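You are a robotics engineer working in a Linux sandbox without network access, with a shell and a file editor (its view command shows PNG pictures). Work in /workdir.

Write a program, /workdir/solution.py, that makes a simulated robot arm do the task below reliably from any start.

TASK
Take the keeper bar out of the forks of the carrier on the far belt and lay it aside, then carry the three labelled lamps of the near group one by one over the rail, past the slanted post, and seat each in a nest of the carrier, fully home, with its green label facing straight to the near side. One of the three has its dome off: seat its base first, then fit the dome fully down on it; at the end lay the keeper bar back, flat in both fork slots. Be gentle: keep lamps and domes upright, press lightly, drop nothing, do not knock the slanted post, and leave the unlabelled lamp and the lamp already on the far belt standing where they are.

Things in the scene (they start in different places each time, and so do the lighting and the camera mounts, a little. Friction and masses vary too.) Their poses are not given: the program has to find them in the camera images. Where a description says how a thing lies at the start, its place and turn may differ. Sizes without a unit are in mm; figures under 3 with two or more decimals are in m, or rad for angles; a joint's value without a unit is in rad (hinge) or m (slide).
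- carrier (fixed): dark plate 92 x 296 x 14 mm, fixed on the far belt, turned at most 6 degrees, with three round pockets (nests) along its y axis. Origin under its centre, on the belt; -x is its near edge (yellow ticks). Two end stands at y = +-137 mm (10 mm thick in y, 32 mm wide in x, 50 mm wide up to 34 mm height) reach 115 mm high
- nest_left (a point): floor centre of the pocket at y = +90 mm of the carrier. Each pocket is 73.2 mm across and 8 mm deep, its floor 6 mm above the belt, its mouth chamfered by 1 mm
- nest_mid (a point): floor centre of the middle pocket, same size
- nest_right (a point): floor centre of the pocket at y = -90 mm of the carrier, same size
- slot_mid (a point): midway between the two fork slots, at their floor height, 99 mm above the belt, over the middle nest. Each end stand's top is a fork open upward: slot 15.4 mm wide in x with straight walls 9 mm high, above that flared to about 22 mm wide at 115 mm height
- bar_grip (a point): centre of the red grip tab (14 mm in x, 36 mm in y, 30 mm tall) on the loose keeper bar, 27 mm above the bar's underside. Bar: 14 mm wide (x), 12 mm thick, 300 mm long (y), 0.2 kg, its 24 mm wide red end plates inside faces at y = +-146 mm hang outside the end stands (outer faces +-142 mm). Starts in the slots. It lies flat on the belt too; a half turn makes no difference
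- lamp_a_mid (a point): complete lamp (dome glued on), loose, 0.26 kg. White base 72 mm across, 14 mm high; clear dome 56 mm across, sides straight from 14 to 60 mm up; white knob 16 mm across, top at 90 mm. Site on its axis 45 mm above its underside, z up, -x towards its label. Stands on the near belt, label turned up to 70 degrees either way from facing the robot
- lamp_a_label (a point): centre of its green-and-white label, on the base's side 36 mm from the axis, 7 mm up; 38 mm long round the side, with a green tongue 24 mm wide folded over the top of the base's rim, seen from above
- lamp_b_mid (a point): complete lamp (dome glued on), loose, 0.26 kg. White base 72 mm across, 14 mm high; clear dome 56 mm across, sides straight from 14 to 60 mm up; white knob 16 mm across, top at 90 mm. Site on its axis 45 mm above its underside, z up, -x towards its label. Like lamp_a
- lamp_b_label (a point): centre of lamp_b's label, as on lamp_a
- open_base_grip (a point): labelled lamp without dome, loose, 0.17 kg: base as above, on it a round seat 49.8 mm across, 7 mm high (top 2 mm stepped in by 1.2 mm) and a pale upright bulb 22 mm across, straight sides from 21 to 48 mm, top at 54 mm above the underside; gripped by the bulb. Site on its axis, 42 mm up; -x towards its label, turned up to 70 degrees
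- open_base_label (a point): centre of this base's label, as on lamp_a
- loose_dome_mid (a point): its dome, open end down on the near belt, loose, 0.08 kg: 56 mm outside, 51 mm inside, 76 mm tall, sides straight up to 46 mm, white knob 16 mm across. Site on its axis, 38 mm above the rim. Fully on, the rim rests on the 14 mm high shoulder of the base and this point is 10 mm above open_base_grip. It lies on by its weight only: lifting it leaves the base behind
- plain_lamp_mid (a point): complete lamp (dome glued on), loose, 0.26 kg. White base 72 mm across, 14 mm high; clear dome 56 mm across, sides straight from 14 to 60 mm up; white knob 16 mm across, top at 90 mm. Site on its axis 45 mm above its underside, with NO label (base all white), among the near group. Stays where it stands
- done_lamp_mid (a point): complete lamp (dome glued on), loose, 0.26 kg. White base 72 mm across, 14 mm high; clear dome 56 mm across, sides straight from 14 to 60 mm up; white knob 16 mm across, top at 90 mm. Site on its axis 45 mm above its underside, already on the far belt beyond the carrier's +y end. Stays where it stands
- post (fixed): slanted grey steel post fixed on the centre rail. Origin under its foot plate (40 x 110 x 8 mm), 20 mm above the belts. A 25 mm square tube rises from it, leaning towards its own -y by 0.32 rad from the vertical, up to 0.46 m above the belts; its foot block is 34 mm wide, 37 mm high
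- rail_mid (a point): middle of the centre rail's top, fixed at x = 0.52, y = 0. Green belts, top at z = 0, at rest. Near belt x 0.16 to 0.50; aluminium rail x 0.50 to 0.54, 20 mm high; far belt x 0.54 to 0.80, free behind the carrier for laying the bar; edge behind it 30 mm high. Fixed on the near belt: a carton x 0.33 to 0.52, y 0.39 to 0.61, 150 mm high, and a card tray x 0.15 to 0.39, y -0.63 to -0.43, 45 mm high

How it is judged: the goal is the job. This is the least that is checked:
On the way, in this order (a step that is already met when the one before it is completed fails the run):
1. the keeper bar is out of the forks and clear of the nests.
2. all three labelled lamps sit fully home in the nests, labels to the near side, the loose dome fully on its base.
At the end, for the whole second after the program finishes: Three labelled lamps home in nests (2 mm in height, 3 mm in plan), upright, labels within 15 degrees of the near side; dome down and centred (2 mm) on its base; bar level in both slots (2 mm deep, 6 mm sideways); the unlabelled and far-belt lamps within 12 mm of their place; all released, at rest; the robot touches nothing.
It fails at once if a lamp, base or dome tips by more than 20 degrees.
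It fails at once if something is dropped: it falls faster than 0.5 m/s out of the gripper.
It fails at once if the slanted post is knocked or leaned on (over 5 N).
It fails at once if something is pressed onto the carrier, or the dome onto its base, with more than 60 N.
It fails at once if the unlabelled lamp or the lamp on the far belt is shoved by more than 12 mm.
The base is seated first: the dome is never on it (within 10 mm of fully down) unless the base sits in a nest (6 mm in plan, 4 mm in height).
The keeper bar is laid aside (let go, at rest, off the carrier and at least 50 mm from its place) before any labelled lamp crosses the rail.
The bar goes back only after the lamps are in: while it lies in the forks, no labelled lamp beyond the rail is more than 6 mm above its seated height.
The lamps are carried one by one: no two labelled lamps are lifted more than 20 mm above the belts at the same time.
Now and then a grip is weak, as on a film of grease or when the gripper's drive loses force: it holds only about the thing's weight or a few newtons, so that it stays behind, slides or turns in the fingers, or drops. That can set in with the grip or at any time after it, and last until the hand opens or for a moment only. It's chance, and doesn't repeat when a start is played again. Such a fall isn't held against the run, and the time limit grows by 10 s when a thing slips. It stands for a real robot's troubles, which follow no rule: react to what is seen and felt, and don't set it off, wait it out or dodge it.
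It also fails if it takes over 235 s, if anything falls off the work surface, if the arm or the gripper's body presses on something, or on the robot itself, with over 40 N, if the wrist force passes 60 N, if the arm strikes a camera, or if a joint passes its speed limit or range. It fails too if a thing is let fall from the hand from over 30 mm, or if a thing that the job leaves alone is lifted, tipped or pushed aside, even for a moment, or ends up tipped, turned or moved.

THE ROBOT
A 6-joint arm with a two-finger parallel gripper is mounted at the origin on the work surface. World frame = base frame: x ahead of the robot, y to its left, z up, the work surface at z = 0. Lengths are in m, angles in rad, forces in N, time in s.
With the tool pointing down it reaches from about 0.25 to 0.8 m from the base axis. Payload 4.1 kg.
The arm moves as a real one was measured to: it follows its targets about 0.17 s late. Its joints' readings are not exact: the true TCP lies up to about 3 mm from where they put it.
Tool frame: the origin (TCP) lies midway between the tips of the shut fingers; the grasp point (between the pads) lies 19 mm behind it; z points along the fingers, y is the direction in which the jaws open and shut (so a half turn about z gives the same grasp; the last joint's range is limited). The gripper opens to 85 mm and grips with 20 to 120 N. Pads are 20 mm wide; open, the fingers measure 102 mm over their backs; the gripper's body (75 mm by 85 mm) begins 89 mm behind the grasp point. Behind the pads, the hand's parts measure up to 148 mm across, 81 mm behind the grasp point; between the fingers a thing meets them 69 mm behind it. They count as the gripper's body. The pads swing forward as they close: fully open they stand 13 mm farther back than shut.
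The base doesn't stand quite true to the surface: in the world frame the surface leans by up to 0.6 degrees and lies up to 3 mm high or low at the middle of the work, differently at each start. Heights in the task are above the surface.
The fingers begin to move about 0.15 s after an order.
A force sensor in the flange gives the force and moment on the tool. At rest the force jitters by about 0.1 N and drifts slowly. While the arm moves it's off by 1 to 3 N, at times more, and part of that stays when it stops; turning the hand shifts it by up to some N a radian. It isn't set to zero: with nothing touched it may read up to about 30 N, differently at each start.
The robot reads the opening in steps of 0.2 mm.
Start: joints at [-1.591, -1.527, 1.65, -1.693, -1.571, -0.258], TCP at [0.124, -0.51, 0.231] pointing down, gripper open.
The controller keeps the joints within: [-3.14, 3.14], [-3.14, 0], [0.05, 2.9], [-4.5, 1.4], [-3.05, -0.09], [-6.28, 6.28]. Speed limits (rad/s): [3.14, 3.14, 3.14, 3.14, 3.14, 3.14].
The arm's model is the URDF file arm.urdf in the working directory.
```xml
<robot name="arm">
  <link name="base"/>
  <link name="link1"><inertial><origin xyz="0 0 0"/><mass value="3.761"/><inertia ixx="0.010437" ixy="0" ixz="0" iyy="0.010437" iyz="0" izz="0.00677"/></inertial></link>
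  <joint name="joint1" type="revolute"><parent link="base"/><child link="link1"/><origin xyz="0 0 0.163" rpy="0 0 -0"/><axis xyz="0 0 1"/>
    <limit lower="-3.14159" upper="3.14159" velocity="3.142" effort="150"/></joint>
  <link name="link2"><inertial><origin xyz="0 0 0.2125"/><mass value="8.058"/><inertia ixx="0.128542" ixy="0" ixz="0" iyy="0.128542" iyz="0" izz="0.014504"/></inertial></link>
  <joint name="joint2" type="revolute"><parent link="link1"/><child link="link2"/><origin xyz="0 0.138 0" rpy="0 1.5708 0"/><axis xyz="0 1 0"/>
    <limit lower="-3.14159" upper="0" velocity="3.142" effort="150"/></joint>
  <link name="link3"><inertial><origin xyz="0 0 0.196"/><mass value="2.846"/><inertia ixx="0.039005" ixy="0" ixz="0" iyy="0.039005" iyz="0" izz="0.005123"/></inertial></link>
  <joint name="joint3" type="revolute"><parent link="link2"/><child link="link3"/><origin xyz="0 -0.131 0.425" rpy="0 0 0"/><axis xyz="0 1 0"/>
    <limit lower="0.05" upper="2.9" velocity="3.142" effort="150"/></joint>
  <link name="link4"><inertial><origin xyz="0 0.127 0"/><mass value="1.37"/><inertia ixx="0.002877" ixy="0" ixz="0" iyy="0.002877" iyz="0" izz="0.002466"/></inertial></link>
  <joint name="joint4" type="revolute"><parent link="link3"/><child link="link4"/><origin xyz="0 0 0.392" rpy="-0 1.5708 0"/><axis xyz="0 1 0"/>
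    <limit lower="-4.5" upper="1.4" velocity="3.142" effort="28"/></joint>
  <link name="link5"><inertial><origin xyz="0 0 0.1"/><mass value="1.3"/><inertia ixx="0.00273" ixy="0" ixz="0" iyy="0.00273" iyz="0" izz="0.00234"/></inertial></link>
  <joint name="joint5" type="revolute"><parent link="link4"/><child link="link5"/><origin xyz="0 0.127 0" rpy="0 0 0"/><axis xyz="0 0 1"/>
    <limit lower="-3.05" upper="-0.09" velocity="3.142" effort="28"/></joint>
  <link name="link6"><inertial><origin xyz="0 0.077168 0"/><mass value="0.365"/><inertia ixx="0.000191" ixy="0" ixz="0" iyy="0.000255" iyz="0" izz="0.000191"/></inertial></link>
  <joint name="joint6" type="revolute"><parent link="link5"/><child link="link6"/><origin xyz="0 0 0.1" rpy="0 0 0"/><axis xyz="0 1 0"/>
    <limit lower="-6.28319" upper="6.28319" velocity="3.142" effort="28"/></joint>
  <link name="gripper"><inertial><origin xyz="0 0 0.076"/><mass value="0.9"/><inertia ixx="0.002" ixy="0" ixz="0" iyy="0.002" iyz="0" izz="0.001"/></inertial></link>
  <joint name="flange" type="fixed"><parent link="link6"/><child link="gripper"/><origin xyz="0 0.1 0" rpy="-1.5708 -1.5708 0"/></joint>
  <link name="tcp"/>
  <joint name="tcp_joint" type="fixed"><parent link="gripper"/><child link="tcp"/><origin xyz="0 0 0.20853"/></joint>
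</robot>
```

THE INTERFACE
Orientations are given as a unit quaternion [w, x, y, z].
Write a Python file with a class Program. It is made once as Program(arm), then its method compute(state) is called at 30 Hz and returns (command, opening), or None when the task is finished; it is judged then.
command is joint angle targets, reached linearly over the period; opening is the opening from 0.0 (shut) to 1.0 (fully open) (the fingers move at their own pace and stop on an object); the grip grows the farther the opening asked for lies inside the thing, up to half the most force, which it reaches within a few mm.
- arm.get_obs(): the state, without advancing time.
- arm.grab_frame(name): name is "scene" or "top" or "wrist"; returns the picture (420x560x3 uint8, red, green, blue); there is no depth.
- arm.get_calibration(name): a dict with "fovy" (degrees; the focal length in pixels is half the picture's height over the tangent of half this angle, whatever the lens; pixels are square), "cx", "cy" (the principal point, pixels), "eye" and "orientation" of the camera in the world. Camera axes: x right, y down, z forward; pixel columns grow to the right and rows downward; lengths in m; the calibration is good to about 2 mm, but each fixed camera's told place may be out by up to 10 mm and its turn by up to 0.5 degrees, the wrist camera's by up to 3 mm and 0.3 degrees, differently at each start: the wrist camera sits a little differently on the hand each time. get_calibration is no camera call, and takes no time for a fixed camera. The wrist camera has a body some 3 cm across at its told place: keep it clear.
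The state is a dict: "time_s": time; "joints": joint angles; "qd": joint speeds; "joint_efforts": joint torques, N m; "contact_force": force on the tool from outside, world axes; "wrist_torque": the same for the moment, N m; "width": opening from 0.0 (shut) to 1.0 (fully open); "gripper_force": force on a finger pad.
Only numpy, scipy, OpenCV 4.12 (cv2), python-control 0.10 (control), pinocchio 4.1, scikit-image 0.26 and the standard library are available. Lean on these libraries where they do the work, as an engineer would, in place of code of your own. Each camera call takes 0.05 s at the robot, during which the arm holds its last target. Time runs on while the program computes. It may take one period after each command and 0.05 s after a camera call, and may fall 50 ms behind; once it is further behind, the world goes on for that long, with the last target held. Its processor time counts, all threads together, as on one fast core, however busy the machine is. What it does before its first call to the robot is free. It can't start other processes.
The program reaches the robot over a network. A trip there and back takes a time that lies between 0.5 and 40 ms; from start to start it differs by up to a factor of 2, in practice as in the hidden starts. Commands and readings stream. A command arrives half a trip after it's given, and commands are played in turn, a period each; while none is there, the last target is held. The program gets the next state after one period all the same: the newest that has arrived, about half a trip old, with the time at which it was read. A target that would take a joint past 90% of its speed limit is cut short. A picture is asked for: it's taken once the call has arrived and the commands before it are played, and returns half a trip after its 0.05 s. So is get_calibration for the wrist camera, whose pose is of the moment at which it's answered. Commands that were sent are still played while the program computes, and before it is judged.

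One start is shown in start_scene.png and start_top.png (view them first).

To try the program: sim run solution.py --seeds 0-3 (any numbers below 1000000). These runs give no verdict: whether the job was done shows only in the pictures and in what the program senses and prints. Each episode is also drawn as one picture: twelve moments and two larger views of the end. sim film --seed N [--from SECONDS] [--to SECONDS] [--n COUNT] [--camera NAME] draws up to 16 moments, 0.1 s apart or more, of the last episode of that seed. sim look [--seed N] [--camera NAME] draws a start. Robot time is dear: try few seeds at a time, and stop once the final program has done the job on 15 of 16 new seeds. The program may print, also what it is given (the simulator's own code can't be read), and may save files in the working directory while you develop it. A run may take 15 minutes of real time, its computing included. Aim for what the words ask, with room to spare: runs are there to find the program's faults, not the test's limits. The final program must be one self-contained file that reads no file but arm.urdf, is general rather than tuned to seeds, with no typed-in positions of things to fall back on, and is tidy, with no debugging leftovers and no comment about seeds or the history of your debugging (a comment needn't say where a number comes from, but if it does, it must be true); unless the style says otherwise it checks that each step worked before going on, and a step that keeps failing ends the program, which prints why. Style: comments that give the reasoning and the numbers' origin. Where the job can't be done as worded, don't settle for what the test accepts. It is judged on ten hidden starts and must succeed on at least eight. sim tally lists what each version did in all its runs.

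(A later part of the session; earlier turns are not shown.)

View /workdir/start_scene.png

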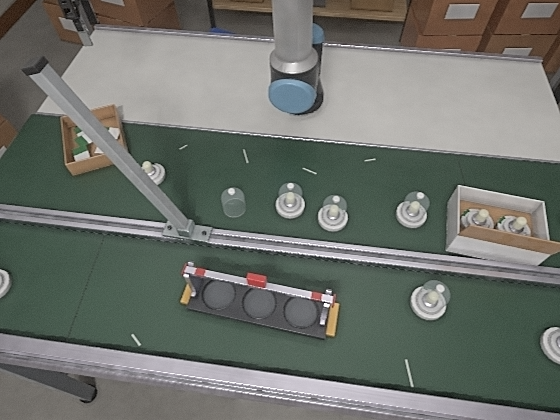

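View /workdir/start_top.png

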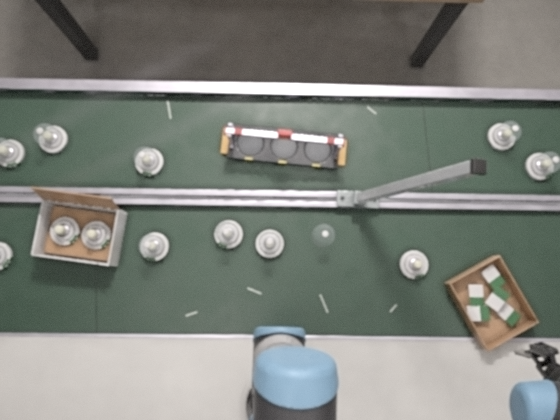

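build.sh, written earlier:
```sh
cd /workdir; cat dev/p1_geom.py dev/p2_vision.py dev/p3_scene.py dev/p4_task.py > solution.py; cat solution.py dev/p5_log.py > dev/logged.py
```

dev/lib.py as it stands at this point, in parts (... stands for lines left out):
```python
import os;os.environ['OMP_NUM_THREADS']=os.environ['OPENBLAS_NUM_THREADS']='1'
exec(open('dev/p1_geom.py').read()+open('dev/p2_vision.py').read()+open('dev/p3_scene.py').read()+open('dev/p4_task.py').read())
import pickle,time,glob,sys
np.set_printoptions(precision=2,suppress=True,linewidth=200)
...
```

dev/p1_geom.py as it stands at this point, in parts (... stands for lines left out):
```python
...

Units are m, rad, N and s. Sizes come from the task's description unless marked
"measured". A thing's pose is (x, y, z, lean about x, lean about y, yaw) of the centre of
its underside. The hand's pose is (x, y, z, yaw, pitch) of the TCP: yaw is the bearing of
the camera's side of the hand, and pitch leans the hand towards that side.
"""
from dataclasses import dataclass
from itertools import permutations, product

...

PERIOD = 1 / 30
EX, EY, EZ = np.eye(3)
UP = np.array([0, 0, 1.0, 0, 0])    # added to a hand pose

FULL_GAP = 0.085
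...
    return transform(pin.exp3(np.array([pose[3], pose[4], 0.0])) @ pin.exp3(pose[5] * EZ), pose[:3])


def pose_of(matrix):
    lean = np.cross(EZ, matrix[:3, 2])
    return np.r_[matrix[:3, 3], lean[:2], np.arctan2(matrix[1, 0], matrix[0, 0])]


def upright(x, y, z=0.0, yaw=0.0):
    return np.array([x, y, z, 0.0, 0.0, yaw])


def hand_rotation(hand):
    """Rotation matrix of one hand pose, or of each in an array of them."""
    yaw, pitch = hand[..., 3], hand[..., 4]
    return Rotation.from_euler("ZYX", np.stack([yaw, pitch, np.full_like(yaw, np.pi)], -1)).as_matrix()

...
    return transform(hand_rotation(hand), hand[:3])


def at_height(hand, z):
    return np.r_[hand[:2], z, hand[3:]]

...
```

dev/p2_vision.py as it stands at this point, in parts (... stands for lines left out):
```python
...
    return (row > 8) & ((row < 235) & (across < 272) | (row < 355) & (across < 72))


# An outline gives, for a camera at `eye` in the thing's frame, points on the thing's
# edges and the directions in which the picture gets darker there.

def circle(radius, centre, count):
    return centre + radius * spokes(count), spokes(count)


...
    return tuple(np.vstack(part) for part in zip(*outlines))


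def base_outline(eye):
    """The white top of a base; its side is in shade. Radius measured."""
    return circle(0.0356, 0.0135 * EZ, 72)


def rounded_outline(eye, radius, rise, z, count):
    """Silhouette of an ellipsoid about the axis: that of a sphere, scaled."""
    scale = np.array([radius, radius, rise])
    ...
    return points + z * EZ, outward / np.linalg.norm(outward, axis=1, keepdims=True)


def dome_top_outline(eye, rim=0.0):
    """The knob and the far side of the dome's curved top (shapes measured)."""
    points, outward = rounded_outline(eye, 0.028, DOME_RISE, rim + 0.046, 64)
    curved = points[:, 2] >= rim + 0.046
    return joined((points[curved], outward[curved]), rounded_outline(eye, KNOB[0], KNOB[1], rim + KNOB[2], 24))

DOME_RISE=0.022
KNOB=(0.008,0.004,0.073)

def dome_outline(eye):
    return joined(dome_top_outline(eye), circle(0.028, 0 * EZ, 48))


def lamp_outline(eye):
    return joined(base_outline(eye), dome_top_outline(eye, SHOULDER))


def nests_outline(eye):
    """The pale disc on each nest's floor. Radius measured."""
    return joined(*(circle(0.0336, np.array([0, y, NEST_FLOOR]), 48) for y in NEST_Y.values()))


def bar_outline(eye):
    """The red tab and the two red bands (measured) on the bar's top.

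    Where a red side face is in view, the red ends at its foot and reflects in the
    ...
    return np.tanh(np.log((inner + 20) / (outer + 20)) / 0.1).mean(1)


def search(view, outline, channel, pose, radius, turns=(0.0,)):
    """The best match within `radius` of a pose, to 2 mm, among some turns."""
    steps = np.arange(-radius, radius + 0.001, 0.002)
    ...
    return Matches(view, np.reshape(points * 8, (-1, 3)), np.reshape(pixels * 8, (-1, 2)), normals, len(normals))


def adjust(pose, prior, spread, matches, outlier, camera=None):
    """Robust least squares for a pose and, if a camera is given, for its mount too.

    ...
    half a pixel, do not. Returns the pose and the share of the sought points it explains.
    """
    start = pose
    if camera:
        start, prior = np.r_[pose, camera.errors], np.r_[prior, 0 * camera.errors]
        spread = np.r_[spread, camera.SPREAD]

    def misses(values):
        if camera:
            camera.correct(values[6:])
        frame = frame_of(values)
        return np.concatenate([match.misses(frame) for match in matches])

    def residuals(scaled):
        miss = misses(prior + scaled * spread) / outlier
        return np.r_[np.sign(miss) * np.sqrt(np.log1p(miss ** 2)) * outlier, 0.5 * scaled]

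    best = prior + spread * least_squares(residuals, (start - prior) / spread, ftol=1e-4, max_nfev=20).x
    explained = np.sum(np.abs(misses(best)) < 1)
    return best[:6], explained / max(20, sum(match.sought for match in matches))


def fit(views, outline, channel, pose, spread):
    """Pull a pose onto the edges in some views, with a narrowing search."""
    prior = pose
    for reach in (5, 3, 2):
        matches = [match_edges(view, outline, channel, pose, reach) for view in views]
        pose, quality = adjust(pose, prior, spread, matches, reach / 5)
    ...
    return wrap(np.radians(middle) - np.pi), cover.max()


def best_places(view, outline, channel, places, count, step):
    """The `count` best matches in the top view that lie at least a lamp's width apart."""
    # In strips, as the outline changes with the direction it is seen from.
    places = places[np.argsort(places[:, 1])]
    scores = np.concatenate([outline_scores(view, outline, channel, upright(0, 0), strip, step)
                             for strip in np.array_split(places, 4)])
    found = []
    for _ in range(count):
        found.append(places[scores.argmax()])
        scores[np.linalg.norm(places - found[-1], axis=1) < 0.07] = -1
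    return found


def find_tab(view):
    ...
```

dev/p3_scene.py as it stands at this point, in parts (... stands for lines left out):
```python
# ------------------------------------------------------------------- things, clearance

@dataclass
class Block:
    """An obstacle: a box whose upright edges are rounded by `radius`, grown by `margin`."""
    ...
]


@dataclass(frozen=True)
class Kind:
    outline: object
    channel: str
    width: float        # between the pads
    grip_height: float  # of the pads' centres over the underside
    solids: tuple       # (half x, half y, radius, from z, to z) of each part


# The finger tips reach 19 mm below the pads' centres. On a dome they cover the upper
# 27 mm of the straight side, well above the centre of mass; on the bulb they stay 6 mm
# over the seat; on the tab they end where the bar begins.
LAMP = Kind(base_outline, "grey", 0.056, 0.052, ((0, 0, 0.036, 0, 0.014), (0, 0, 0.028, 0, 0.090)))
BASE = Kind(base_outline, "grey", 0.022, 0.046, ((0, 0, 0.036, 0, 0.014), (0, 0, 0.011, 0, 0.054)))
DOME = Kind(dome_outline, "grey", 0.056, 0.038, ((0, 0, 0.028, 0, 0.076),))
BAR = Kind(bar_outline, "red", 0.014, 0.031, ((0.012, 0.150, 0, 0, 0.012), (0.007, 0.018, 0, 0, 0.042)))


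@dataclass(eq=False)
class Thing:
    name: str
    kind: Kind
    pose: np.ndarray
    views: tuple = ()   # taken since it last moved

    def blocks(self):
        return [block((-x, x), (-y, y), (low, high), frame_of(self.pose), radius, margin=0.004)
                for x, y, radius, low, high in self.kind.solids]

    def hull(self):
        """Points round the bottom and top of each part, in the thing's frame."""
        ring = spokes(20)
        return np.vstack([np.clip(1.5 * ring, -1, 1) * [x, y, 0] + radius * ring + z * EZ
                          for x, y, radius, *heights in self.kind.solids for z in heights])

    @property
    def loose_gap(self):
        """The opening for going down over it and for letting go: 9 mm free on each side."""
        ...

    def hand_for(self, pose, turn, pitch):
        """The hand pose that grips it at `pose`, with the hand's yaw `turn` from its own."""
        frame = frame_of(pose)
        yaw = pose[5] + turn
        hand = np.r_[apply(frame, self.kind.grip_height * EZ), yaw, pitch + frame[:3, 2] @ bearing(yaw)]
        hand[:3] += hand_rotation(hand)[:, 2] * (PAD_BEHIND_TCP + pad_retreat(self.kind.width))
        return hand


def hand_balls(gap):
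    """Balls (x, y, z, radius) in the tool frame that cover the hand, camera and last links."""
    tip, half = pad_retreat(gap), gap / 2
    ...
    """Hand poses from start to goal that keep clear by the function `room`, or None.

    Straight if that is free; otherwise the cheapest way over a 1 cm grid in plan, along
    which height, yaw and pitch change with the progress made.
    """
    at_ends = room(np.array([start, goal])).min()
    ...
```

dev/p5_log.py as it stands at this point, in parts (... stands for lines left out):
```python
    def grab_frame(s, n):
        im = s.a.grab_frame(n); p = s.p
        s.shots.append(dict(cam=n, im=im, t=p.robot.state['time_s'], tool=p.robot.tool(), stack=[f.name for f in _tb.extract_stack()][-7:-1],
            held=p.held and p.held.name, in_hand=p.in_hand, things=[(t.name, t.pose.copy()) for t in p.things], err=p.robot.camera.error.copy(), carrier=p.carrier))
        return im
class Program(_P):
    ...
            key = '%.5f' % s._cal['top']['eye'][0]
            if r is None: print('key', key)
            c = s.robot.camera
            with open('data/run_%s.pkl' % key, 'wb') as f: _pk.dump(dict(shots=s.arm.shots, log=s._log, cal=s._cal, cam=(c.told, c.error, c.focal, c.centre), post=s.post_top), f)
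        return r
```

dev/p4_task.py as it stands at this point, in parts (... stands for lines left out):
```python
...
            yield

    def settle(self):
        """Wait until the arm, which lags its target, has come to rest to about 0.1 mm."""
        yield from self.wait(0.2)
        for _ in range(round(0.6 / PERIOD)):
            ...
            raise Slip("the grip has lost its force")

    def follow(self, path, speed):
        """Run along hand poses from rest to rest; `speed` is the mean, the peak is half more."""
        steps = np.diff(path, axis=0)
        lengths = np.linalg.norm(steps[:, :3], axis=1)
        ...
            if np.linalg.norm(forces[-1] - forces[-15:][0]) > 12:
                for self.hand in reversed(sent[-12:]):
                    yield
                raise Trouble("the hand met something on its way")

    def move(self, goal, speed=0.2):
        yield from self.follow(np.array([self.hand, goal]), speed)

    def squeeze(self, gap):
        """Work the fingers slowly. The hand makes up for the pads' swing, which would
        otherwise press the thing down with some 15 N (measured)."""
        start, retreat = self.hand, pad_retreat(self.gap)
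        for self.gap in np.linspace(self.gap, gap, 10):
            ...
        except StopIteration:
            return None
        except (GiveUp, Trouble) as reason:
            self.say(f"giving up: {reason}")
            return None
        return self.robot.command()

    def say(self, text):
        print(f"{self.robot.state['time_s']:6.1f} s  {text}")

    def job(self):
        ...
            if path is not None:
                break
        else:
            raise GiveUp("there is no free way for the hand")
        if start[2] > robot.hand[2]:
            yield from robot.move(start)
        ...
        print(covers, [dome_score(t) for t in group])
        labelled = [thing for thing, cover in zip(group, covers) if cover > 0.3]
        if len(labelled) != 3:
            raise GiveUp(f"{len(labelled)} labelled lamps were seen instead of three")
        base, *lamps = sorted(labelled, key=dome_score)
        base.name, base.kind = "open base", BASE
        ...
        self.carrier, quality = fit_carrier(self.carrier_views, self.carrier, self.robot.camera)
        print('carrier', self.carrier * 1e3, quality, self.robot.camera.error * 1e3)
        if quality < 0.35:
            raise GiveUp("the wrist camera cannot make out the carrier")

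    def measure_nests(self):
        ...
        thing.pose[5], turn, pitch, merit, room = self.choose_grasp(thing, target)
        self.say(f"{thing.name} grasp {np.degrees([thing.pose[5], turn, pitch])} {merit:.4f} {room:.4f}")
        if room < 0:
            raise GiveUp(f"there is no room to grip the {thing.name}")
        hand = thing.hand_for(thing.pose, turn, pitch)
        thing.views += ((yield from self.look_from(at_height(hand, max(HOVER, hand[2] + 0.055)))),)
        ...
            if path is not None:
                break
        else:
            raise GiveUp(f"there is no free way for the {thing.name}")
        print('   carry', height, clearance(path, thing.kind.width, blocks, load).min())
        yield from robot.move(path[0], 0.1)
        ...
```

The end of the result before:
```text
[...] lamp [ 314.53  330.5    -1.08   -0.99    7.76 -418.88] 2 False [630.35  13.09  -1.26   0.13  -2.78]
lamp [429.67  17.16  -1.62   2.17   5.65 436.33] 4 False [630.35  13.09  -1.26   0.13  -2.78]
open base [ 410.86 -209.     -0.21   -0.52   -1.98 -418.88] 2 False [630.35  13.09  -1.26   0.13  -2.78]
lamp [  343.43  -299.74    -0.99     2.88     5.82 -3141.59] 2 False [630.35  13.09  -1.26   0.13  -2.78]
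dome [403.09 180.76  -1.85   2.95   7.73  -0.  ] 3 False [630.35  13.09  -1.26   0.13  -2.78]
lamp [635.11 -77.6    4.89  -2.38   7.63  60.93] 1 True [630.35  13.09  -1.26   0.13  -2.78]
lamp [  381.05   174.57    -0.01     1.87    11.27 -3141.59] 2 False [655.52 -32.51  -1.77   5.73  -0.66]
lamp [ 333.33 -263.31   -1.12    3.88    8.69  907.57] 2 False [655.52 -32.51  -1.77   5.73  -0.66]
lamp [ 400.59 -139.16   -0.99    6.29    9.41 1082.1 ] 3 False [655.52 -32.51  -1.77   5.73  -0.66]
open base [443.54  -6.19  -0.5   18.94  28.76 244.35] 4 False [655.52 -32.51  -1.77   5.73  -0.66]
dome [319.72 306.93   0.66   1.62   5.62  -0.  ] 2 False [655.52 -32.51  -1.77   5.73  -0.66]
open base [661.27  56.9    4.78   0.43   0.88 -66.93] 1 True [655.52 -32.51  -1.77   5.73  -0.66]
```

```bash
cd /workdir; python3 - <<'E'
def sub(s,a,b,new):
    i=s.index(a);j=s.index(b,i);return s[:i]+new+s[j:]
def rep(s,a,b):
    assert a in s,a
    return s.replace(a,b)
s=open('dev/p1_geom.py').read()
s=sub(s,"its underside. The hand's",'"""','''its underside. The hand's pose is (x, y, z, yaw, pitch, roll) of the TCP: yaw is the
bearing of the camera's side of the hand, and pitch leans the hand towards that side.
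''')
s=rep(s,"UP = np.array([0, 0, 1.0, 0, 0])    # added to a hand pose","UP = np.eye(6)[2]                   # added to a pose")
s=sub(s,"def pose_of","def upright",'''def pose_of(matrix):
    lean = np.cross(EZ, matrix[:3, 2])
    lean /= np.sinc(np.arcsin(np.linalg.norm(lean)) / np.pi)
    level = pin.exp3(-lean) @ matrix[:3, 0]
    return np.r_[matrix[:3, 3], lean[:2], np.arctan2(level[1], level[0])]


''')
s=sub(s,"    yaw, pitch = hand[..., 3]","def at_height",'''    return Rotation.from_euler("ZYX", hand[..., 3:] + [0, 0, np.pi]).as_matrix()


def hand_frame(hand):
    return transform(hand_rotation(hand), hand[:3])


def hand_of(matrix, near):
    """The hand pose of a tool frame, with its yaw within half a turn of `near`."""
    yaw, pitch, roll = Rotation.from_matrix(matrix[:3, :3]).as_euler("ZYX")
    return np.r_[matrix[:3, 3], near + wrap(yaw - near), pitch, wrap(roll - np.pi)]


''')
open('dev/p1_geom.py','w').write(s)

s=open('dev/p2_vision.py').read()
s=sub(s,"# An outline gives","def circle",'''# An outline gives, for a camera at `eye` in the thing's frame, points on the thing's
# edges and the directions in which the picture gets darker there. Sizes that the task
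# does not give were measured by fitting them to wrist pictures taken from several sides.

''')
s=sub(s,"def base_outline","def rounded_outline",'''def base_rim_outline(eye):
    return circle(0.0358, 0.0131 * EZ, 72)


def base_outline(eye):
    """The rim, less the part where the side shows: lit or shaded, it shifts the edge."""
    points, outward = base_rim_outline(eye)
    sharp = outward @ eye < 0.036 + 0.02 * eye[2]
    return points[sharp], outward[sharp]


''')
s=sub(s,"def dome_top_outline","def lamp_outline",'''def dome_top_outline(eye, rim=0.0):
    """The knob and the far side of the dome's curved top."""
    points, outward = rounded_outline(eye, 0.0278, 0.0202, rim + 0.0457, 64)
    curved = points[:, 2] >= rim + 0.0457
    return joined((points[curved], outward[curved]), rounded_outline(eye, 0.0075, 0.0026, rim + 0.0744, 24))


def dome_outline(eye):
    return joined(dome_top_outline(eye), circle(0.0287, 0.0028 * EZ, 48))


''')
s=rep(s,"floor. Radius measured.","floor.");s=rep(s,"red bands (measured) on","red bands on");s=s.replace("0.112,","0.115,").replace("circle(0.0336","circle(0.0337")
s=sub(s,"def search(","@dataclass",'''def search(view, outline, channel, poses, radius, taken=()):
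    """The best match, to 2 mm, among some poses shifted by up to `radius` in plan.

    Places within a dome's width of those `taken` by other things are skipped.
    """
    steps = np.arange(-radius, radius + 0.001, 0.002)
    places = poses[0][:2] + grid(steps, steps)
    for other in taken:
        places = places[np.linalg.norm(places - other, axis=1) > 0.05]
    scores = np.array([outline_scores(view, outline, channel, pose, places, 0.002) for pose in poses])
    pose, place = np.unravel_index(scores.argmax(), scores.shape)
    return np.r_[places[place], poses[pose][2:]]


''')
s=rep(s,"def adjust(",'''def explained(matches, pose):
    """The share of the points sought that were found within a pixel of where `pose` puts them."""
    close = sum(np.sum(np.abs(match.misses(frame_of(pose))) < 1) for match in matches)
    return close / max(20, sum(match.sought for match in matches))


def adjust(''')
s=rep(s,'''    explained = np.sum(np.abs(misses(best)) < 1)
    return best[:6], explained / max(20, sum(match.sought for match in matches))''','''    if camera:
        camera.correct(best[6:])
    return best[:6], explained(matches, best)''')
s=sub(s,"    def misses(values):","        return np.r_[np.sign",'''    def residuals(scaled):
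        values = prior + scaled * spread
        if camera:
            camera.correct(values[6:])
        miss = np.concatenate([match.misses(frame_of(values)) for match in matches]) / outlier
''')
s=rep(s,"def fit(views, outline, channel, pose, spread):","def fit(views, outline, channel, pose, spread, reaches=(5, 3, 2, 1.5)):");s=rep(s,"for reach in (5, 3, 2):","for reach in reaches:")
open('dev/p2_vision.py','w').write(s)

s=open('dev/p3_scene.py').read()
s=sub(s,"@dataclass(frozen=True)","@dataclass(eq=False)",'''@dataclass(frozen=True)
class Kind:
    outline: object
    channel: str
    width: float        # between the pads
    grip: float         # height of the pads' centres over the underside
    carry: float        # height of the underside on the way
    depth: float        # of the fit: nest, seat or fork
    solids: tuple       # (half x, half y, radius, height) of each part


# Grips: the finger tips reach 19 mm below the pads' centres. On a dome they cover the top
# 27 mm of the straight side; on the bulb they stay 6 mm over the seat; on the tab they end
# where the bar begins.
# Carrying: low, so that a thing that is lost lands upright; yet high enough that one that
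# has slid to the finger tips still clears the rail (the dome: the bulb; the bar: nearly
# the forks), and that the fingers pass over one that has fallen.
LAMP = Kind(lamp_outline, "grey", 0.056, grip=0.052, carry=0.062, depth=0.008,
            solids=((0, 0, 0.036, 0.014), (0, 0, 0.028, 0.074), (0, 0, 0.016, 0.090)))
BASE = Kind(base_outline, "grey", 0.022, grip=0.046, carry=0.048, depth=0.008,
            solids=((0, 0, 0.036, 0.014), (0, 0, 0.011, 0.054)))
DOME = Kind(dome_outline, "grey", 0.056, grip=0.038, carry=0.088, depth=0.007,
            solids=((0, 0, 0.028, 0.060), (0, 0, 0.016, 0.076)))
BAR = Kind(bar_outline, "red", 0.014, grip=0.031, carry=0.140, depth=0.016,
           solids=((0.012, 0.150, 0, 0.012), (0.007, 0.018, 0, 0.042)))


''')
s=sub(s,"    def blocks(self):","    @property",'''    def blocks(self):
        return [block((-x, x), (-y, y), (0, height), frame_of(self.pose), radius, margin=0.004)
                for x, y, radius, height in self.kind.solids]

    def hull(self):
        """Points round the bottom and top of each part, in the thing's frame."""
        ring = spokes(20)
        return np.vstack([np.clip(1.5 * ring, -1, 1) * [x, y, 0] + radius * ring + z * EZ
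                          for x, y, radius, height in self.kind.solids for z in (0, height)])

''')
s=sub(s,"        frame = frame_of(pose)\n        yaw","def hand_balls",'''        rotation = hand_rotation(np.array([0, 0, 0, turn, pitch, 0]))
        tcp = self.kind.grip * EZ + rotation[:, 2] * (PAD_BEHIND_TCP + pad_retreat(self.kind.width))
        return hand_of(frame_of(pose) @ transform(rotation, tcp), pose[5] + turn)


''')
s=rep(s,"which height, yaw and pitch change","which the height and the angles change")
open('dev/p3_scene.py','w').write(s)

s=open('dev/p5_log.py').read()
s=s.replace("camera.error.copy","camera.errors.copy").replace("(c.told, c.error,","(c.mount, c.errors,")
s+='''    def locate(s, thing, *a, **k):
        r = super().locate(thing, *a, **k); print('      locate', thing.name, thing.pose * 1e3, _Q[0], r); return r
    def calibrate(s):
        super().calibrate(); print('      carrier', s.carrier * 1e3, s.robot.camera.errors * 1e3)
    def is_home(s, thing, target):
        r = super().is_home(thing, target); print('      HOME', thing.name, r, (thing.pose - target) * 1e3); return r
    def pick(s, thing, target):
        g = s.choose_grasp(thing, target); print('      grasp', thing.name, np.degrees([g.yaw, g.turn, g.pitch]), round(g.merit, 4), round(g.room, 4))
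        yield from super().pick(thing, target)
        print('      gripped', (np.linalg.inv(s.robot.tool()) @ frame_of(thing.pose) - s.in_hand)[:3, 3] * -1e3, _Q[0], round(s.robot.state['gripper_force'], 1))
    def has_slid(s):
        a = s.in_hand; r = yield from super().has_slid(); print('      slid', r, (s.in_hand - a)[:3, 3] * 1e3, _E[0]); return r
_Q = [0]; _E = [0]; _fit = fit; _lower = Robot.lower; _ex = explained
def fit(*a, **k):
    r = _fit(*a, **k); _Q[0] = round(float(r[1]), 2); return r
def explained(*a):
    r = _ex(*a)
    if _tb.extract_stack(limit=2)[0].name == 'has_slid': _E[0] = round(float(r), 2)
    return r
def _lw(s, home, *a):
    h = s.hand.copy(); r = yield from _lower(s, home, *a); print('      lower', r, round((s.tool()[2, 3] - home) * 1e3, 2), (s.hand - h)[:2] * 1e3); return r
Robot.lower = _lw
'''
open('dev/p5_log.py','w').write(s)
E
cat > dev/p4_task.py <<'E'
# ------------------------------------------------------------------------------- robot

FIRM = 10.0         # pad force; sound grips were measured at 20 to 42 N
TOUCHING = 0.05


class Robot:
    """Motion and touch. The methods that move are generators that yield once a period."""

    def __init__(self, arm):
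        self.kinematics = Kinematics()
        self.arm = arm
        self.state = arm.get_obs()
        self.joints = np.array(self.state["joints"])
        self.camera = WristCamera(arm.get_calibration("wrist"), self.kinematics, self.joints)
        # With the tool down, its yaw is the first joint's angle less the last one's.
        self.hand = hand_of(self.tool(), self.joints[0] - self.joints[5])
        self.gap = FULL_GAP
        self.least_grip = None      # the pad force below which a move is broken off

    def command(self):
        self.joints = self.kinematics.inverse(hand_frame(self.hand), self.joints)
        return self.joints, self.gap / FULL_GAP

    def tool(self):
        return self.kinematics.forward(self.state["joints"])

    def force(self):
        return np.array(self.state["contact_force"])

    def wait(self, seconds):
        for _ in range(round(seconds / PERIOD)):
            yield

    def settle(self):
        """Wait until the arm, which lags its target, has come to rest to about 0.1 mm."""
        yield from self.wait(0.2)
        for _ in range(12):
            before = np.array(self.state["joints"])
            yield from self.wait(2 * PERIOD)
            if np.abs(self.state["joints"] - before).max() < 2e-4:
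                return

    def look(self):
        yield from self.settle()
        picture = self.arm.grab_frame("wrist")
        yield
        return View(picture, self.camera, np.array(self.state["joints"]))

    def check_grip(self):
        if self.least_grip and self.state["gripper_force"] < self.least_grip:
            raise Slip(f"the grip is down to {self.state['gripper_force']:.1f} N")

    def follow(self, path, speed):
        """Run along hand poses from rest to rest; `speed` is the mean, the peak is half more."""
        steps = np.diff(path, axis=0)
        # A mean of 1.2 rad/s in yaw keeps the last joint well inside its limit.
        rates = np.array([speed, speed, speed, 1.2, 0.4, 0.4])
        times = np.r_[0, np.cumsum(np.linalg.norm(steps / rates, axis=1) + 1e-9)]
        # Short moves are limited by an acceleration of 1 m/s^2 instead.
        length = np.linalg.norm(steps[:, :3], axis=1).sum()
        count = int(np.ceil(max(times[-1], np.sqrt(6 * length), 0.1) / PERIOD))
        sent, forces = [self.hand], [self.force()]
        for share in np.arange(1, count + 1) / count:
            progress = times[-1] * share ** 2 * (3 - 2 * share)
            self.hand = np.array([np.interp(progress, times, column) for column in path.T])
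            yield
            sent.append(self.hand)
            forces.append(self.force())
            self.check_grip()
            # Moving and turning shift the reading by a few N; 12 N within 0.5 s is a touch,
            # unless it is a support falling away as the hand rises.
            change = forces[-1] - forces[-15:][0]
            if np.linalg.norm(np.r_[change[:2], max(change[2], -0.4 * change[2])]) > 12:
                for self.hand in reversed(sent[-12:-4] or sent[:1]):
                    yield
                raise Trouble("the hand met something on its way")

    def move(self, goal, speed=0.15):
        yield from self.follow(np.array([self.hand, goal]), speed)

    def squeeze(self, gap):
        """Work the fingers slowly. The hand makes up for the pads' swing, which would
        otherwise press the thing down with up to 15 N (measured)."""
        start, retreat = self.hand, pad_retreat(self.gap)
        for self.gap in np.linspace(self.gap, gap, 10):
            self.hand = start + (retreat - pad_retreat(self.gap)) * UP
            yield

    def grip(self, width):
        """Close gently; asking for 3 mm less than the width gives about 35 N (measured)."""
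        self.gap = width + 0.004
        yield from self.wait(0.15)
        for self.gap in np.linspace(self.gap, width, 7):
            yield
        yield from self.squeeze(width - 0.003)
        yield from self.wait(0.3)
        self.least_grip = FIRM

    def release(self, width, gap):
        self.least_grip = None
        yield from self.squeeze(width)
        self.gap = gap
        yield from self.wait(0.4)

    def lower(self, home, depth):
        """Lower the held thing by touch; True if the TCP gets down to the height `home`.

        The arm gives about 1 mm for 15 N and lags, so a touch at 20 mm/s peaks near 20 N
        and one at 5 mm/s near 8 N. The slow pace is kept for the last `depth`, where a
        touch is expected. Then it presses with up to 10 N, giving way sideways so that
        a chamfer can lead the thing in.
        """
        yield from self.settle()
        zero, quick, stalled = self.force(), True, 0
        for _ in range(round(15 / PERIOD)):
            push, height = self.force() - zero, self.tool()[2, 3]
            if quick and push[2] > 4:
                self.hand = at_height(self.hand, height)    # take back the target's lead
            quick = quick and push[2] <= 4 and self.hand[2] > home + depth + 0.002
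            stalled = stalled + 1 if push[2] > 7 else 0
            if stalled > 20 or height < home + (0.0015 if push[2] > 4 else -0.002):
                break
            down = 0.02 if quick else 0.005 if push[2] < 3 else 0.0002 * (10 - push[2])
            # Sideways forces under 1.5 N may be the sensor's own error.
            aside = 0.0004 * (push[:2] - np.clip(push[:2], -1.5, 1.5))
            self.hand = self.hand + np.r_[aside, -down, 0, 0, 0] * PERIOD
            yield
            self.check_grip()
        self.hand = at_height(self.hand, height - 0.0002)
        return height < home + 0.002


# -------------------------------------------------------------------------------- task

HOVER = 0.125       # TCP height for looking: the open tips clear the 115 mm stands by 23 mm
OVER_BAR = 0.165    # and here the bar's tab, 141 mm high in the forks, by 37 mm
OVER_ALL = 0.140    # for a carried thing that finds no way between the others
TRIES = 5
SEEN = 0.4          # share of an outline that must be matched; true matches give over 0.5
# Where a thing that has caught on an edge is tried next. A fit takes in errors of 0.6 mm
# by its play alone, so the places lie about 1 mm apart.
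NUDGES = np.vstack([np.zeros(3), 0.001 * spokes(6)[[0, 3, 1, 4, 2, 5]], 0.002 * spokes(8)])

Grasp = namedtuple("Grasp", "yaw turn pitch merit room")


class Program:
    def __init__(self, arm):
        self.arm = arm
        self.robot = Robot(arm)
        self.things = []
        self.carrier = self.post_top = None
        self.carrier_views = []
        self.held = None        # the thing in the fingers,
        self.in_hand = None     # its frame in the tool's,
        self.route = None       # and the path it is carried along
        self.steps = self.job()

    def compute(self, state):
        self.robot.state = state
        try:
            next(self.steps)
        except StopIteration:
            return None
        except (GiveUp, Trouble) as reason:
            self.say(f"giving up: {reason}")
            return None
        return self.robot.command()

    def say(self, text):
        print(f"{self.robot.state['time_s']:6.1f} s  {text}")

    def job(self):
        bar, base, dome, lamps = yield from self.survey()
        # The bar as found shows where the slots are better than the plate, 85 mm below, does.
        slots = np.linalg.inv(frame_of(self.carrier)) @ frame_of(bar.pose)
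        slots[1:3, 3] = 0, SLOT_FLOOR
        # Aside is 100 mm behind the nests, or less to keep the bar's ends off the belt's edge.
        behind = min(0.10, 0.778 - self.carrier[0] - 0.15 * abs(self.carrier[5]))
        yield from self.transfer(bar, self.on_carrier(behind, 0, 0), self.lay_down, self.is_aside)
        yield from self.measure_nests()
        for thing, nest in self.assign_nests(base, lamps):
            yield from self.transfer(thing, self.nest(nest), self.seat, self.is_home)
            if thing is base:
                seat = np.r_[base.pose[:2], self.nest(nest)[2:]] + SHOULDER * UP
                yield from self.transfer(dome, seat, self.seat, self.is_home)
        yield from self.transfer(bar, pose_of(frame_of(self.carrier) @ slots), self.seat, self.is_home)
        self.say("the job is done")

    # ---- the scene as far as it is known

    def on_carrier(self, x, y, z):
        return np.r_[apply(frame_of(self.carrier), np.array([x, y, z])), self.carrier[3:]]

    def nest(self, name):
        return self.on_carrier(0, NEST_Y[name], NEST_FLOOR)

    def post_blocks(self):
        foot = np.array([RAIL_X, self.post_top[1] + 0.44 * np.tan(POST_LEAN), 0.02])
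        tube = self.post_top - foot
        along = transform(Rotation.align_vectors(tube, EZ)[0].as_matrix(), foot + tube / 2)
        level = transform(np.eye(3), foot)
        # 18 mm reaches the square tube's corners; the margins are for the top camera's error.
        return [Block(along, EZ * np.linalg.norm(tube) / 2, radius=0.018, margin=0.010),
                block((-0.02, 0.02), (-0.055, 0.055), (0, 0.008), level, margin=0.005),
                block((-0.017, 0.017), (-0.03, 0.02), (0, 0.037), level, margin=0.008)]

    def blocks(self, without=None):
        carrier = frame_of(self.carrier)
        plate = block((-0.046, 0.046), (-0.17, 0.17), (0, PLATE_TOP), carrier)     # with its end stops
        stands = [block((-half, half), (y - 0.005, y + 0.005), (0, top), carrier)
                  for y in (-0.137, 0.137) for half, top in ((0.016, 0.115), (0.025, 0.034))]
        loose = [part for thing in self.things if thing is not without for part in thing.blocks()]
        return FIXTURES + self.post_blocks() + [plate] + stands + loose

    def travel(self, goal):
        """Take the open hand to a pose, over the things and round the post."""
        robot, blocks = self.robot, self.blocks()
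        for height in (0.0, HOVER, OVER_BAR + 0.02):
            start, end = (at_height(hand, max(hand[2], height)) for hand in (robot.hand, goal))
            path = plan_path(start, end, lambda hands: clearance(hands, FULL_GAP, blocks))
            if path is not None:
                break
        else:
            raise GiveUp("there is no free way for the hand")
        if start[2] > robot.hand[2]:
            yield from robot.move(start)
        yield from robot.follow(path, 0.3)
        if end[2] > goal[2]:
            yield from robot.move(goal)

    def look_from(self, hand):
        yield from self.travel(hand)
        return (yield from self.robot.look())

    # ---- finding things

    def survey(self):
        """Find everything; returns the bar, the open base, its dome and the two other lamps."""
        top = View(self.arm.grab_frame("top"), Camera(self.arm.get_calibration("top")))
        # The near belt between the tray and the carton, and the far belt beyond the carrier.
        near = grid(np.arange(0.19, 0.49, 0.004), np.arange(-0.42, 0.39, 0.004))
        rough = best_places(top, base_rim_outline, near, 4)
        near = near[np.linalg.norm(near[:, None] - rough, axis=2).min(1) > 0.06]
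        x, y = find_tab(top)
        far = grid(np.arange(0.56, 0.78, 0.004), np.arange(y + 0.2, y + 0.5, 0.004))
        group = [Thing("lamp", LAMP, upright(*place)) for place in rough]
        dome = Thing("dome", DOME, upright(*best_places(top, dome_outline, near, 1)[0]))
        bar = Thing("bar", BAR, upright(x, y, SLOT_FLOOR))
        far_lamp = Thing("far lamp", LAMP, upright(*best_places(top, base_rim_outline, far, 1)[0]))
        self.things = group + [dome, bar, far_lamp]
        self.carrier, self.post_top = upright(x, y), find_post_top(top)

        # Seen aslant and mostly along the belt, a dome stands out against the belt.
        yaw = np.radians(-120)
        for thing in sorted(group + [dome], key=lambda thing: thing.pose[1]):
            place = thing.pose[:3] + 0.08 * bearing(yaw)
            thing.views = ((yield from self.look_from(np.r_[place[:2], HOVER, yaw, 0, 0])),)
        # Turning the hand shows the camera's offset from its axis; shifting it shows its roll.
        for dx, dy, yaw in ((0, 0.05, -90), (0.05, 0.02, -180), (-0.04, 0.03, -270), (0, 0, -270)):
            hand = np.array([x + dx, y + dy, OVER_BAR, np.radians(yaw), 0, 0])
            self.carrier_views.append((yield from self.look_from(hand)))
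        self.calibrate()
        bar.pose, bar.views = self.on_carrier(0, 0, SLOT_FLOOR), tuple(self.carrier_views)

        seen = [self.locate(thing, 0.03, base_outline) for thing in group]
        if not (all(seen) and self.locate(dome, 0.03) and self.locate(bar, 0.006)):
            raise GiveUp("the wrist camera does not find what the top camera showed")
        # The top camera is out by about as much for the post as for the lamps.
        self.post_top[:2] += np.mean([thing.pose[:2] for thing in group] - rough, 0)

        def dome_score(thing):
            return outline_scores(thing.views[0], lambda eye: dome_top_outline(eye, SHOULDER), "grey",
                                  thing.pose, thing.pose[None, :2], 0.002)[0]

        labelled = [thing for thing in group if read_label(thing.views[0], thing.pose)[1] > 0.3]
        if len(labelled) != 3:
            raise GiveUp(f"{len(labelled)} labelled lamps were seen instead of three")
        base, *lamps = sorted(labelled, key=dome_score)
        base.name, base.kind = "open base", BASE
        return bar, base, dome, lamps

    def calibrate(self):
        self.carrier, quality = fit_carrier(self.carrier_views, self.carrier, self.robot.camera)
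        if quality < SEEN:
            raise GiveUp("the wrist camera cannot make out the carrier")
        # The same joint angles now mean a slightly different pose.
        self.robot.hand = hand_of(self.robot.kinematics.forward(self.robot.joints), self.robot.hand[3])

    def measure_nests(self):
        """Close views of the bare nests, from about where the camera will be when seating."""
        for y, yaw in ((-0.03, -270), (0.045, -270), (0.03, -90)):
            hand = np.r_[self.on_carrier(0, y, 0.05)[:3], self.carrier[5] + np.radians(yaw), 0, 0]
            self.carrier_views.append((yield from self.look_from(hand)))
        self.calibrate()

    def outline_at(self, thing, pose):
        """Over a white base, the dome's faint rim is lost."""
        over_base = any(other.kind is BASE and np.linalg.norm(other.pose[:2] - pose[:2]) < 0.03
                        for other in self.things)
        return dome_top_outline if thing.kind is DOME and over_base else thing.kind.outline

    def locate(self, thing, radius, outline=None, fallen=False):
        """Fit a thing to its views, starting within `radius` of where it was; True if found.

        One that has `fallen` may lie on the belt, the plate, the rail or the forks, or
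        lean from one of them.
        """
        kind, pose, view = thing.kind, thing.pose, thing.views[-1]
        outline = outline or self.outline_at(thing, pose)
        # Standing things lean as the surface does; a bare base hardly shows its lean.
        lean = 0.05 if fallen else 0.003 if outline is base_outline else 0.008
        if fallen:
            taken = [other.pose[:2] for other in self.things if other is not thing and kind is not BAR
                     and (other.kind is LAMP or kind is not DOME and other.kind is not BAR)]
            heights = (0, PLATE_TOP, SLOT_FLOOR) if kind is BAR else (0, 0.01, 0.02)
            turns = np.radians(np.arange(-12, 13, 1.5)) if kind is BAR else [0]
            poses = [upright(*pose[:2], z, pose[5] + turn) for z in heights for turn in turns]
            pose = search(view, outline, kind.channel, poses, radius / (2 if kind is BAR else 1), taken)
            leans = grid(*2 * [np.arange(-0.24, 0.25, 0.06)])
            poses = [np.r_[pose[:3], tilt, pose[5]] for tilt in leans[np.argsort(np.hypot(*leans.T))]]
            pose = search(view, outline, kind.channel, poses, 0.014)
        else:
            pose = search(view, outline, kind.channel, [pose], radius)
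        spread = np.r_[0.005, 0.005, 0.008 if fallen else 0.002, lean, lean, 0.03 if kind is BAR else 1e-6]
        pose, quality = fit(thing.views, outline, kind.channel, pose, spread)
        if quality < SEEN:
            return False
        if kind in (LAMP, BASE):
            yaw, cover = read_label(view, pose)
            pose[5] = yaw if cover > 0.3 else pose[5]
        thing.pose = pose
        return True

    def inspect(self, thing, target, in_place):
        """Look at a thing that was let go or lost, from two sides; True if it is in place."""
        robot = self.robot
        above = yield from robot.look()
        # Stepping back along the camera's side keeps the thing clear of the fingers.
        sides = robot.hand + np.c_[0.06 * bearing(robot.hand[3] + np.radians([130, -130, 180, 0])), np.zeros((4, 3))]
        room = np.minimum(clearance(sides, FULL_GAP, self.blocks()), 0.015)
        room += np.minimum(clearance(sides, FULL_GAP, self.post_blocks()), 0.03)
        thing.views = ((yield from self.look_from(sides[room.argmax()])), above)
        if self.locate(thing, 0.004) and in_place(thing, target):
            return True
        if not self.locate(thing, 0.09, fallen=True):
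            raise GiveUp(f"the {thing.name} is not standing anywhere near where it was last held")
        return in_place(thing, target)

    def is_home(self, thing, target):
        """A thing that has caught on an edge is at least 5 mm too high, or leans by 5 degrees."""
        x, y, z, lean_x, lean_y, yaw = pose_of(np.linalg.inv(frame_of(target)) @ frame_of(thing.pose))
        if thing.kind is BAR:
            return abs(x) + 0.137 * abs(yaw) < 0.003 and abs(y) < 0.005 and z + 0.137 * abs(lean_x) < 0.003
        facing = thing.kind is DOME or abs(yaw) < np.radians(6)
        return np.hypot(x, y) < 0.002 and abs(z) < 0.002 and np.hypot(lean_x, lean_y) < 0.04 and facing

    def is_aside(self, bar, _):
        ends = apply(np.linalg.inv(frame_of(self.carrier)) @ frame_of(bar.pose), 0.15 * np.array([EY, -EY]))
        return ends[:, 0].min() > 0.07 and ends[:, 2].max() < 0.007

    # ---- choosing grasps

    def choose_grasp(self, thing, target):
        """The hand's turn and pitch with the most room both here and at the target.

        In the carrier the jaws must open roughly across it. Leaning the hand about the
        jaws' axis leaves the thing upright and takes the wrist away from the post.
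        """
        skews, pitches = ((0,), (0,)) if thing.kind is BAR else ((0, -15, 15, -30, 30), (0, -6, 6, -12, 12))
        # A dome has no front: any yaw will do for it.
        yaws = np.radians([0, -45, 45, -90, 90]) if thing.kind is DOME else [thing.pose[5]]
        options = list(product(yaws, np.radians([-270, -90]), np.radians(skews), np.radians(pitches)))
        hands = np.array([thing.hand_for(pose, side + skew, pitch) for yaw, side, skew, pitch in options
                          for pose in (np.r_[thing.pose[:5], yaw], target)])

        def room(blocks):
            stages = [(rise, thing.loose_gap) for rise in (0, 0.03, 0.06)] + [(0.10, FULL_GAP)]
            least = np.min([clearance(hands + rise * UP, gap, blocks) for rise, gap in stages], 0)
            return least.reshape(-1, 2).min(1)

        # 12 mm is enough from things and 30 mm from the post; beyond that, prefer a square,
        # upright hand that has little turning to do.
        from_all, from_post = room(self.blocks(without=thing)), room(self.post_blocks())
        _, _, skews, pitches = np.array(options).T
        here, there = hands[::2, 3], hands[1::2, 3]
        merit = (np.minimum(from_all, 0.012) + 0.5 * np.minimum(from_post, 0.03)
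                 - 0.005 * np.abs(skews) - 0.015 * np.abs(pitches)
                 - 0.0002 * np.abs(here - self.robot.hand[3]) - 0.0004 * np.abs(here - there))
        merit[here < np.radians(-310)] = -1     # the last joint would near the end of its range
        best = merit.argmax()
        yaw, side, skew, pitch = options[best]
        return Grasp(yaw, side + skew, pitch, merit[best], from_all[best])

    def assign_nests(self, base, lamps):
        """Who goes where. The open base, which takes two visits, is kept away from the post."""
        things = [base] + lamps
        merit = {(thing, nest): self.choose_grasp(thing, self.nest(nest)).merit
                 - 0.002 * abs(thing.pose[1] - self.nest(nest)[1]) for thing in things for nest in NEST_Y}
        plans = [list(zip(things, nests)) for nests in permutations(NEST_Y) if nests[0] != "right"]
        best = max(plans, key=lambda plan: sum(merit[pair] for pair in plan))
        # Those in front of the carrier go first, which opens the way for the others.
        return sorted(best, key=lambda pair: abs(pair[0].pose[1] - self.carrier[1]))

    # ---- moving things

    def transfer(self, thing, target, put, in_place):
        """Bring a thing to `target`, starting over from wherever it is until it is seen there."""
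        for _ in range(TRIES):
            try:
                yield from self.pick(thing, target)
                yield from self.carry(target)
                yield from put(target)
            except Trouble as trouble:
                self.say(f"{thing.name}: {trouble}")
                yield from self.set_down(target, put)
            yield from self.let_go()
            if (yield from self.inspect(thing, target, in_place)):
                self.say(f"{thing.name}: in place")
                return
            self.say(f"{thing.name}: not in place")
        raise GiveUp(f"the {thing.name} is not in place after {TRIES} tries")

    def pick(self, thing, target):
        robot, kind = self.robot, thing.kind
        grasp = self.choose_grasp(thing, target)
        if grasp.room < -0.003:     # the blocks of things and post carry larger margins
            raise GiveUp(f"there is no room to grip the {thing.name}")
        thing.pose[5] = grasp.yaw

        def approach():
            """The gripping pose, and one above it on the thing's axis."""
            hand = thing.hand_for(thing.pose, grasp.turn, grasp.pitch)
            return hand, hand + max(HOVER - hand[2], 0.055) * np.r_[frame_of(thing.pose)[:3, 2], 0, 0, 0]

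        thing.views += ((yield from self.look_from(approach()[1])),)
        if not self.locate(thing, 0.008):
            raise Trouble("it is not where it was")
        hand, above = approach()
        robot.gap = thing.loose_gap
        yield from robot.move(above)
        yield from robot.move(hand, 0.1)
        yield from robot.settle()
        yield from robot.grip(kind.width)
        # Closing may have shifted it, but it still stands at a known height.
        view = yield from robot.look()
        spread = np.r_[0.0005, 0.0005, 0.0002, 0.003, 0.003, 0.003 if kind is BAR else 1e-6]
        pose, _ = fit([view], self.outline_at(thing, thing.pose), kind.channel, thing.pose, spread, (3, 2, 1.5))
        self.held, self.in_hand, self.route = thing, np.linalg.inv(robot.tool()) @ frame_of(pose), None
        robot.check_grip()

    def held_pose(self):
        return pose_of(self.robot.tool() @ self.in_hand)

    def hand_to_put(self, target):
        return hand_of(frame_of(target) @ np.linalg.inv(self.in_hand), -np.pi)

    def has_slid(self):
        """Look whether the thing has moved in the fingers; if so, note where it now is."""
        view = yield from self.robot.look()
        self.robot.check_grip()
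        expected = self.held_pose()
        outline, channel = self.outline_at(self.held, expected), self.held.kind.channel
        unmoved = explained([match_edges(view, outline, channel, expected, 2)], expected)
        if unmoved > 0.6:
            return False
        # A new background also spoils the match, so another pose must fit clearly better.
        spread = np.r_[0.001, 0.001, 0.004, 0.02, 0.02, 1e-6]
        fits = [fit([view], outline, channel, expected - slide * UP, spread, (4, 2))
                for slide in np.arange(-0.005, 0.03, 0.005)]
        pose, quality = max(fits, key=lambda result: result[1])
        if quality < max(SEEN, unmoved + 0.2) or np.all(np.abs(pose - expected)[:5] < [0.0015] * 3 + [0.03] * 2):
            return False
        self.in_hand = np.linalg.inv(self.robot.tool()) @ frame_of(pose)
        return True

    def loaded_clearance(self, hands):
        load = apply(self.in_hand, self.held.hull())
        return clearance(hands, self.held.kind.width, self.blocks(without=self.held), load)

    def carry(self, target):
        robot, thing = self.robot, self.held
        for height in (thing.kind.carry, OVER_ALL):
            self.route = plan_path(robot.hand + (height - thing.pose[2]) * UP,
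                                   self.hand_to_put(target) + (height - target[2]) * UP, self.loaded_clearance)
            if self.route is not None:
                break
        else:
            raise GiveUp(f"there is no free way for the {thing.name}")
        # A first look with the thing just off the ground, where losing it does no harm.
        for stage in (robot.hand + 0.008 * UP, self.route[0]):
            yield from robot.move(stage, 0.1)
            if (yield from self.has_slid()):
                raise Slip("it slides in the fingers")
        yield from robot.follow(self.route, 0.15)

    def lay_down(self, target):
        robot = self.robot
        robot.least_grip = TOUCHING     # down is the best way to go, however weak the grip
        home = self.hand_to_put(target)
        # It cannot hang more than the pads' 30 mm lower than it was gripped.
        yield from robot.move(at_height(home, min(robot.hand[2], home[2] + 0.035)), 0.1)
        yield from robot.lower(home[2], 0.003)

    def seat(self, target):
        robot = self.robot
        robot.least_grip = TOUCHING
        yield from self.has_slid()
        for nudge in NUDGES:
            home = self.hand_to_put(target) + np.r_[nudge, 0, 0, 0]
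            yield from robot.move(at_height(home, robot.hand[2]))
            if (yield from robot.lower(home[2], self.held.kind.depth)):
                return
            # It may have stopped early only because it hangs lower than was thought.
            if (yield from self.has_slid()) and self.held_pose()[2] < target[2] + 0.003:
                return
            yield from robot.move(robot.hand + 0.003 * UP)
        raise Trouble("it does not go in")

    def set_down(self, target, put):
        """After trouble, bring what is still in the fingers to the nearest flat place on its route."""
        robot, route = self.robot, self.route
        if self.held is None or route is None:
            return
        robot.least_grip = TOUCHING
        hang = robot.tool()[2, 3] - self.held_pose()[2]
        flat = self.loaded_clearance(route + (hang - route[:, 2:3]) * UP) > 0.003
        flat[[0, -1]] = True
        here = np.linalg.norm(route[:, :2] - robot.hand[:2], axis=1).argmin()
        there = min(np.flatnonzero(flat), key=lambda index: abs(index - here))
        try:
            robot.check_grip()
            if there != here:
                yield from robot.follow(route[np.linspace(here, there, abs(there - here) + 1, dtype=int)], 0.15)
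            if there == len(route) - 1:
                yield from put(target)
            else:
                ground = hang + (self.held.pose[2] if there == 0 else self.carrier[2])
                yield from robot.move(at_height(robot.hand, min(robot.hand[2], ground + 0.035)), 0.1)
                yield from robot.lower(ground, 0.003)
        except Trouble as trouble:
            self.say(f"{self.held.name}: {trouble}")

    def let_go(self):
        robot, thing = self.robot, self.held
        if thing:
            thing.pose, self.held = self.held_pose(), None
            yield from robot.release(thing.kind.width, thing.loose_gap)
        yield from robot.move(at_height(robot.hand, np.clip(robot.hand[2] + 0.055, HOVER, OVER_BAR + 0.01)))
        robot.gap = FULL_GAP
        yield from robot.wait(0.4)
E
python3 - <<'E'
s=open('/workdir/dev/p2_vision.py').read()
s=s.replace("def best_places(view, outline, channel, places, count, step):","def best_places(view, outline, places, count):").replace("outline_scores(view, outline, channel, upright(0, 0), strip, step)",'outline_scores(view, outline, "grey", upright(0, 0), strip, 0.005)').replace("    return found\n","    return np.array(found)\n")
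open('/workdir/dev/p2_vision.py','w').write(s)
s=open('/workdir/dev/p1_geom.py').read()
s=s.replace("from dataclasses","from collections import namedtuple\nfrom dataclasses")
open('/workdir/dev/p1_geom.py','w').write(s)
E
sh dev/build.sh; time sim run dev/logged.py --seeds 8-11
```

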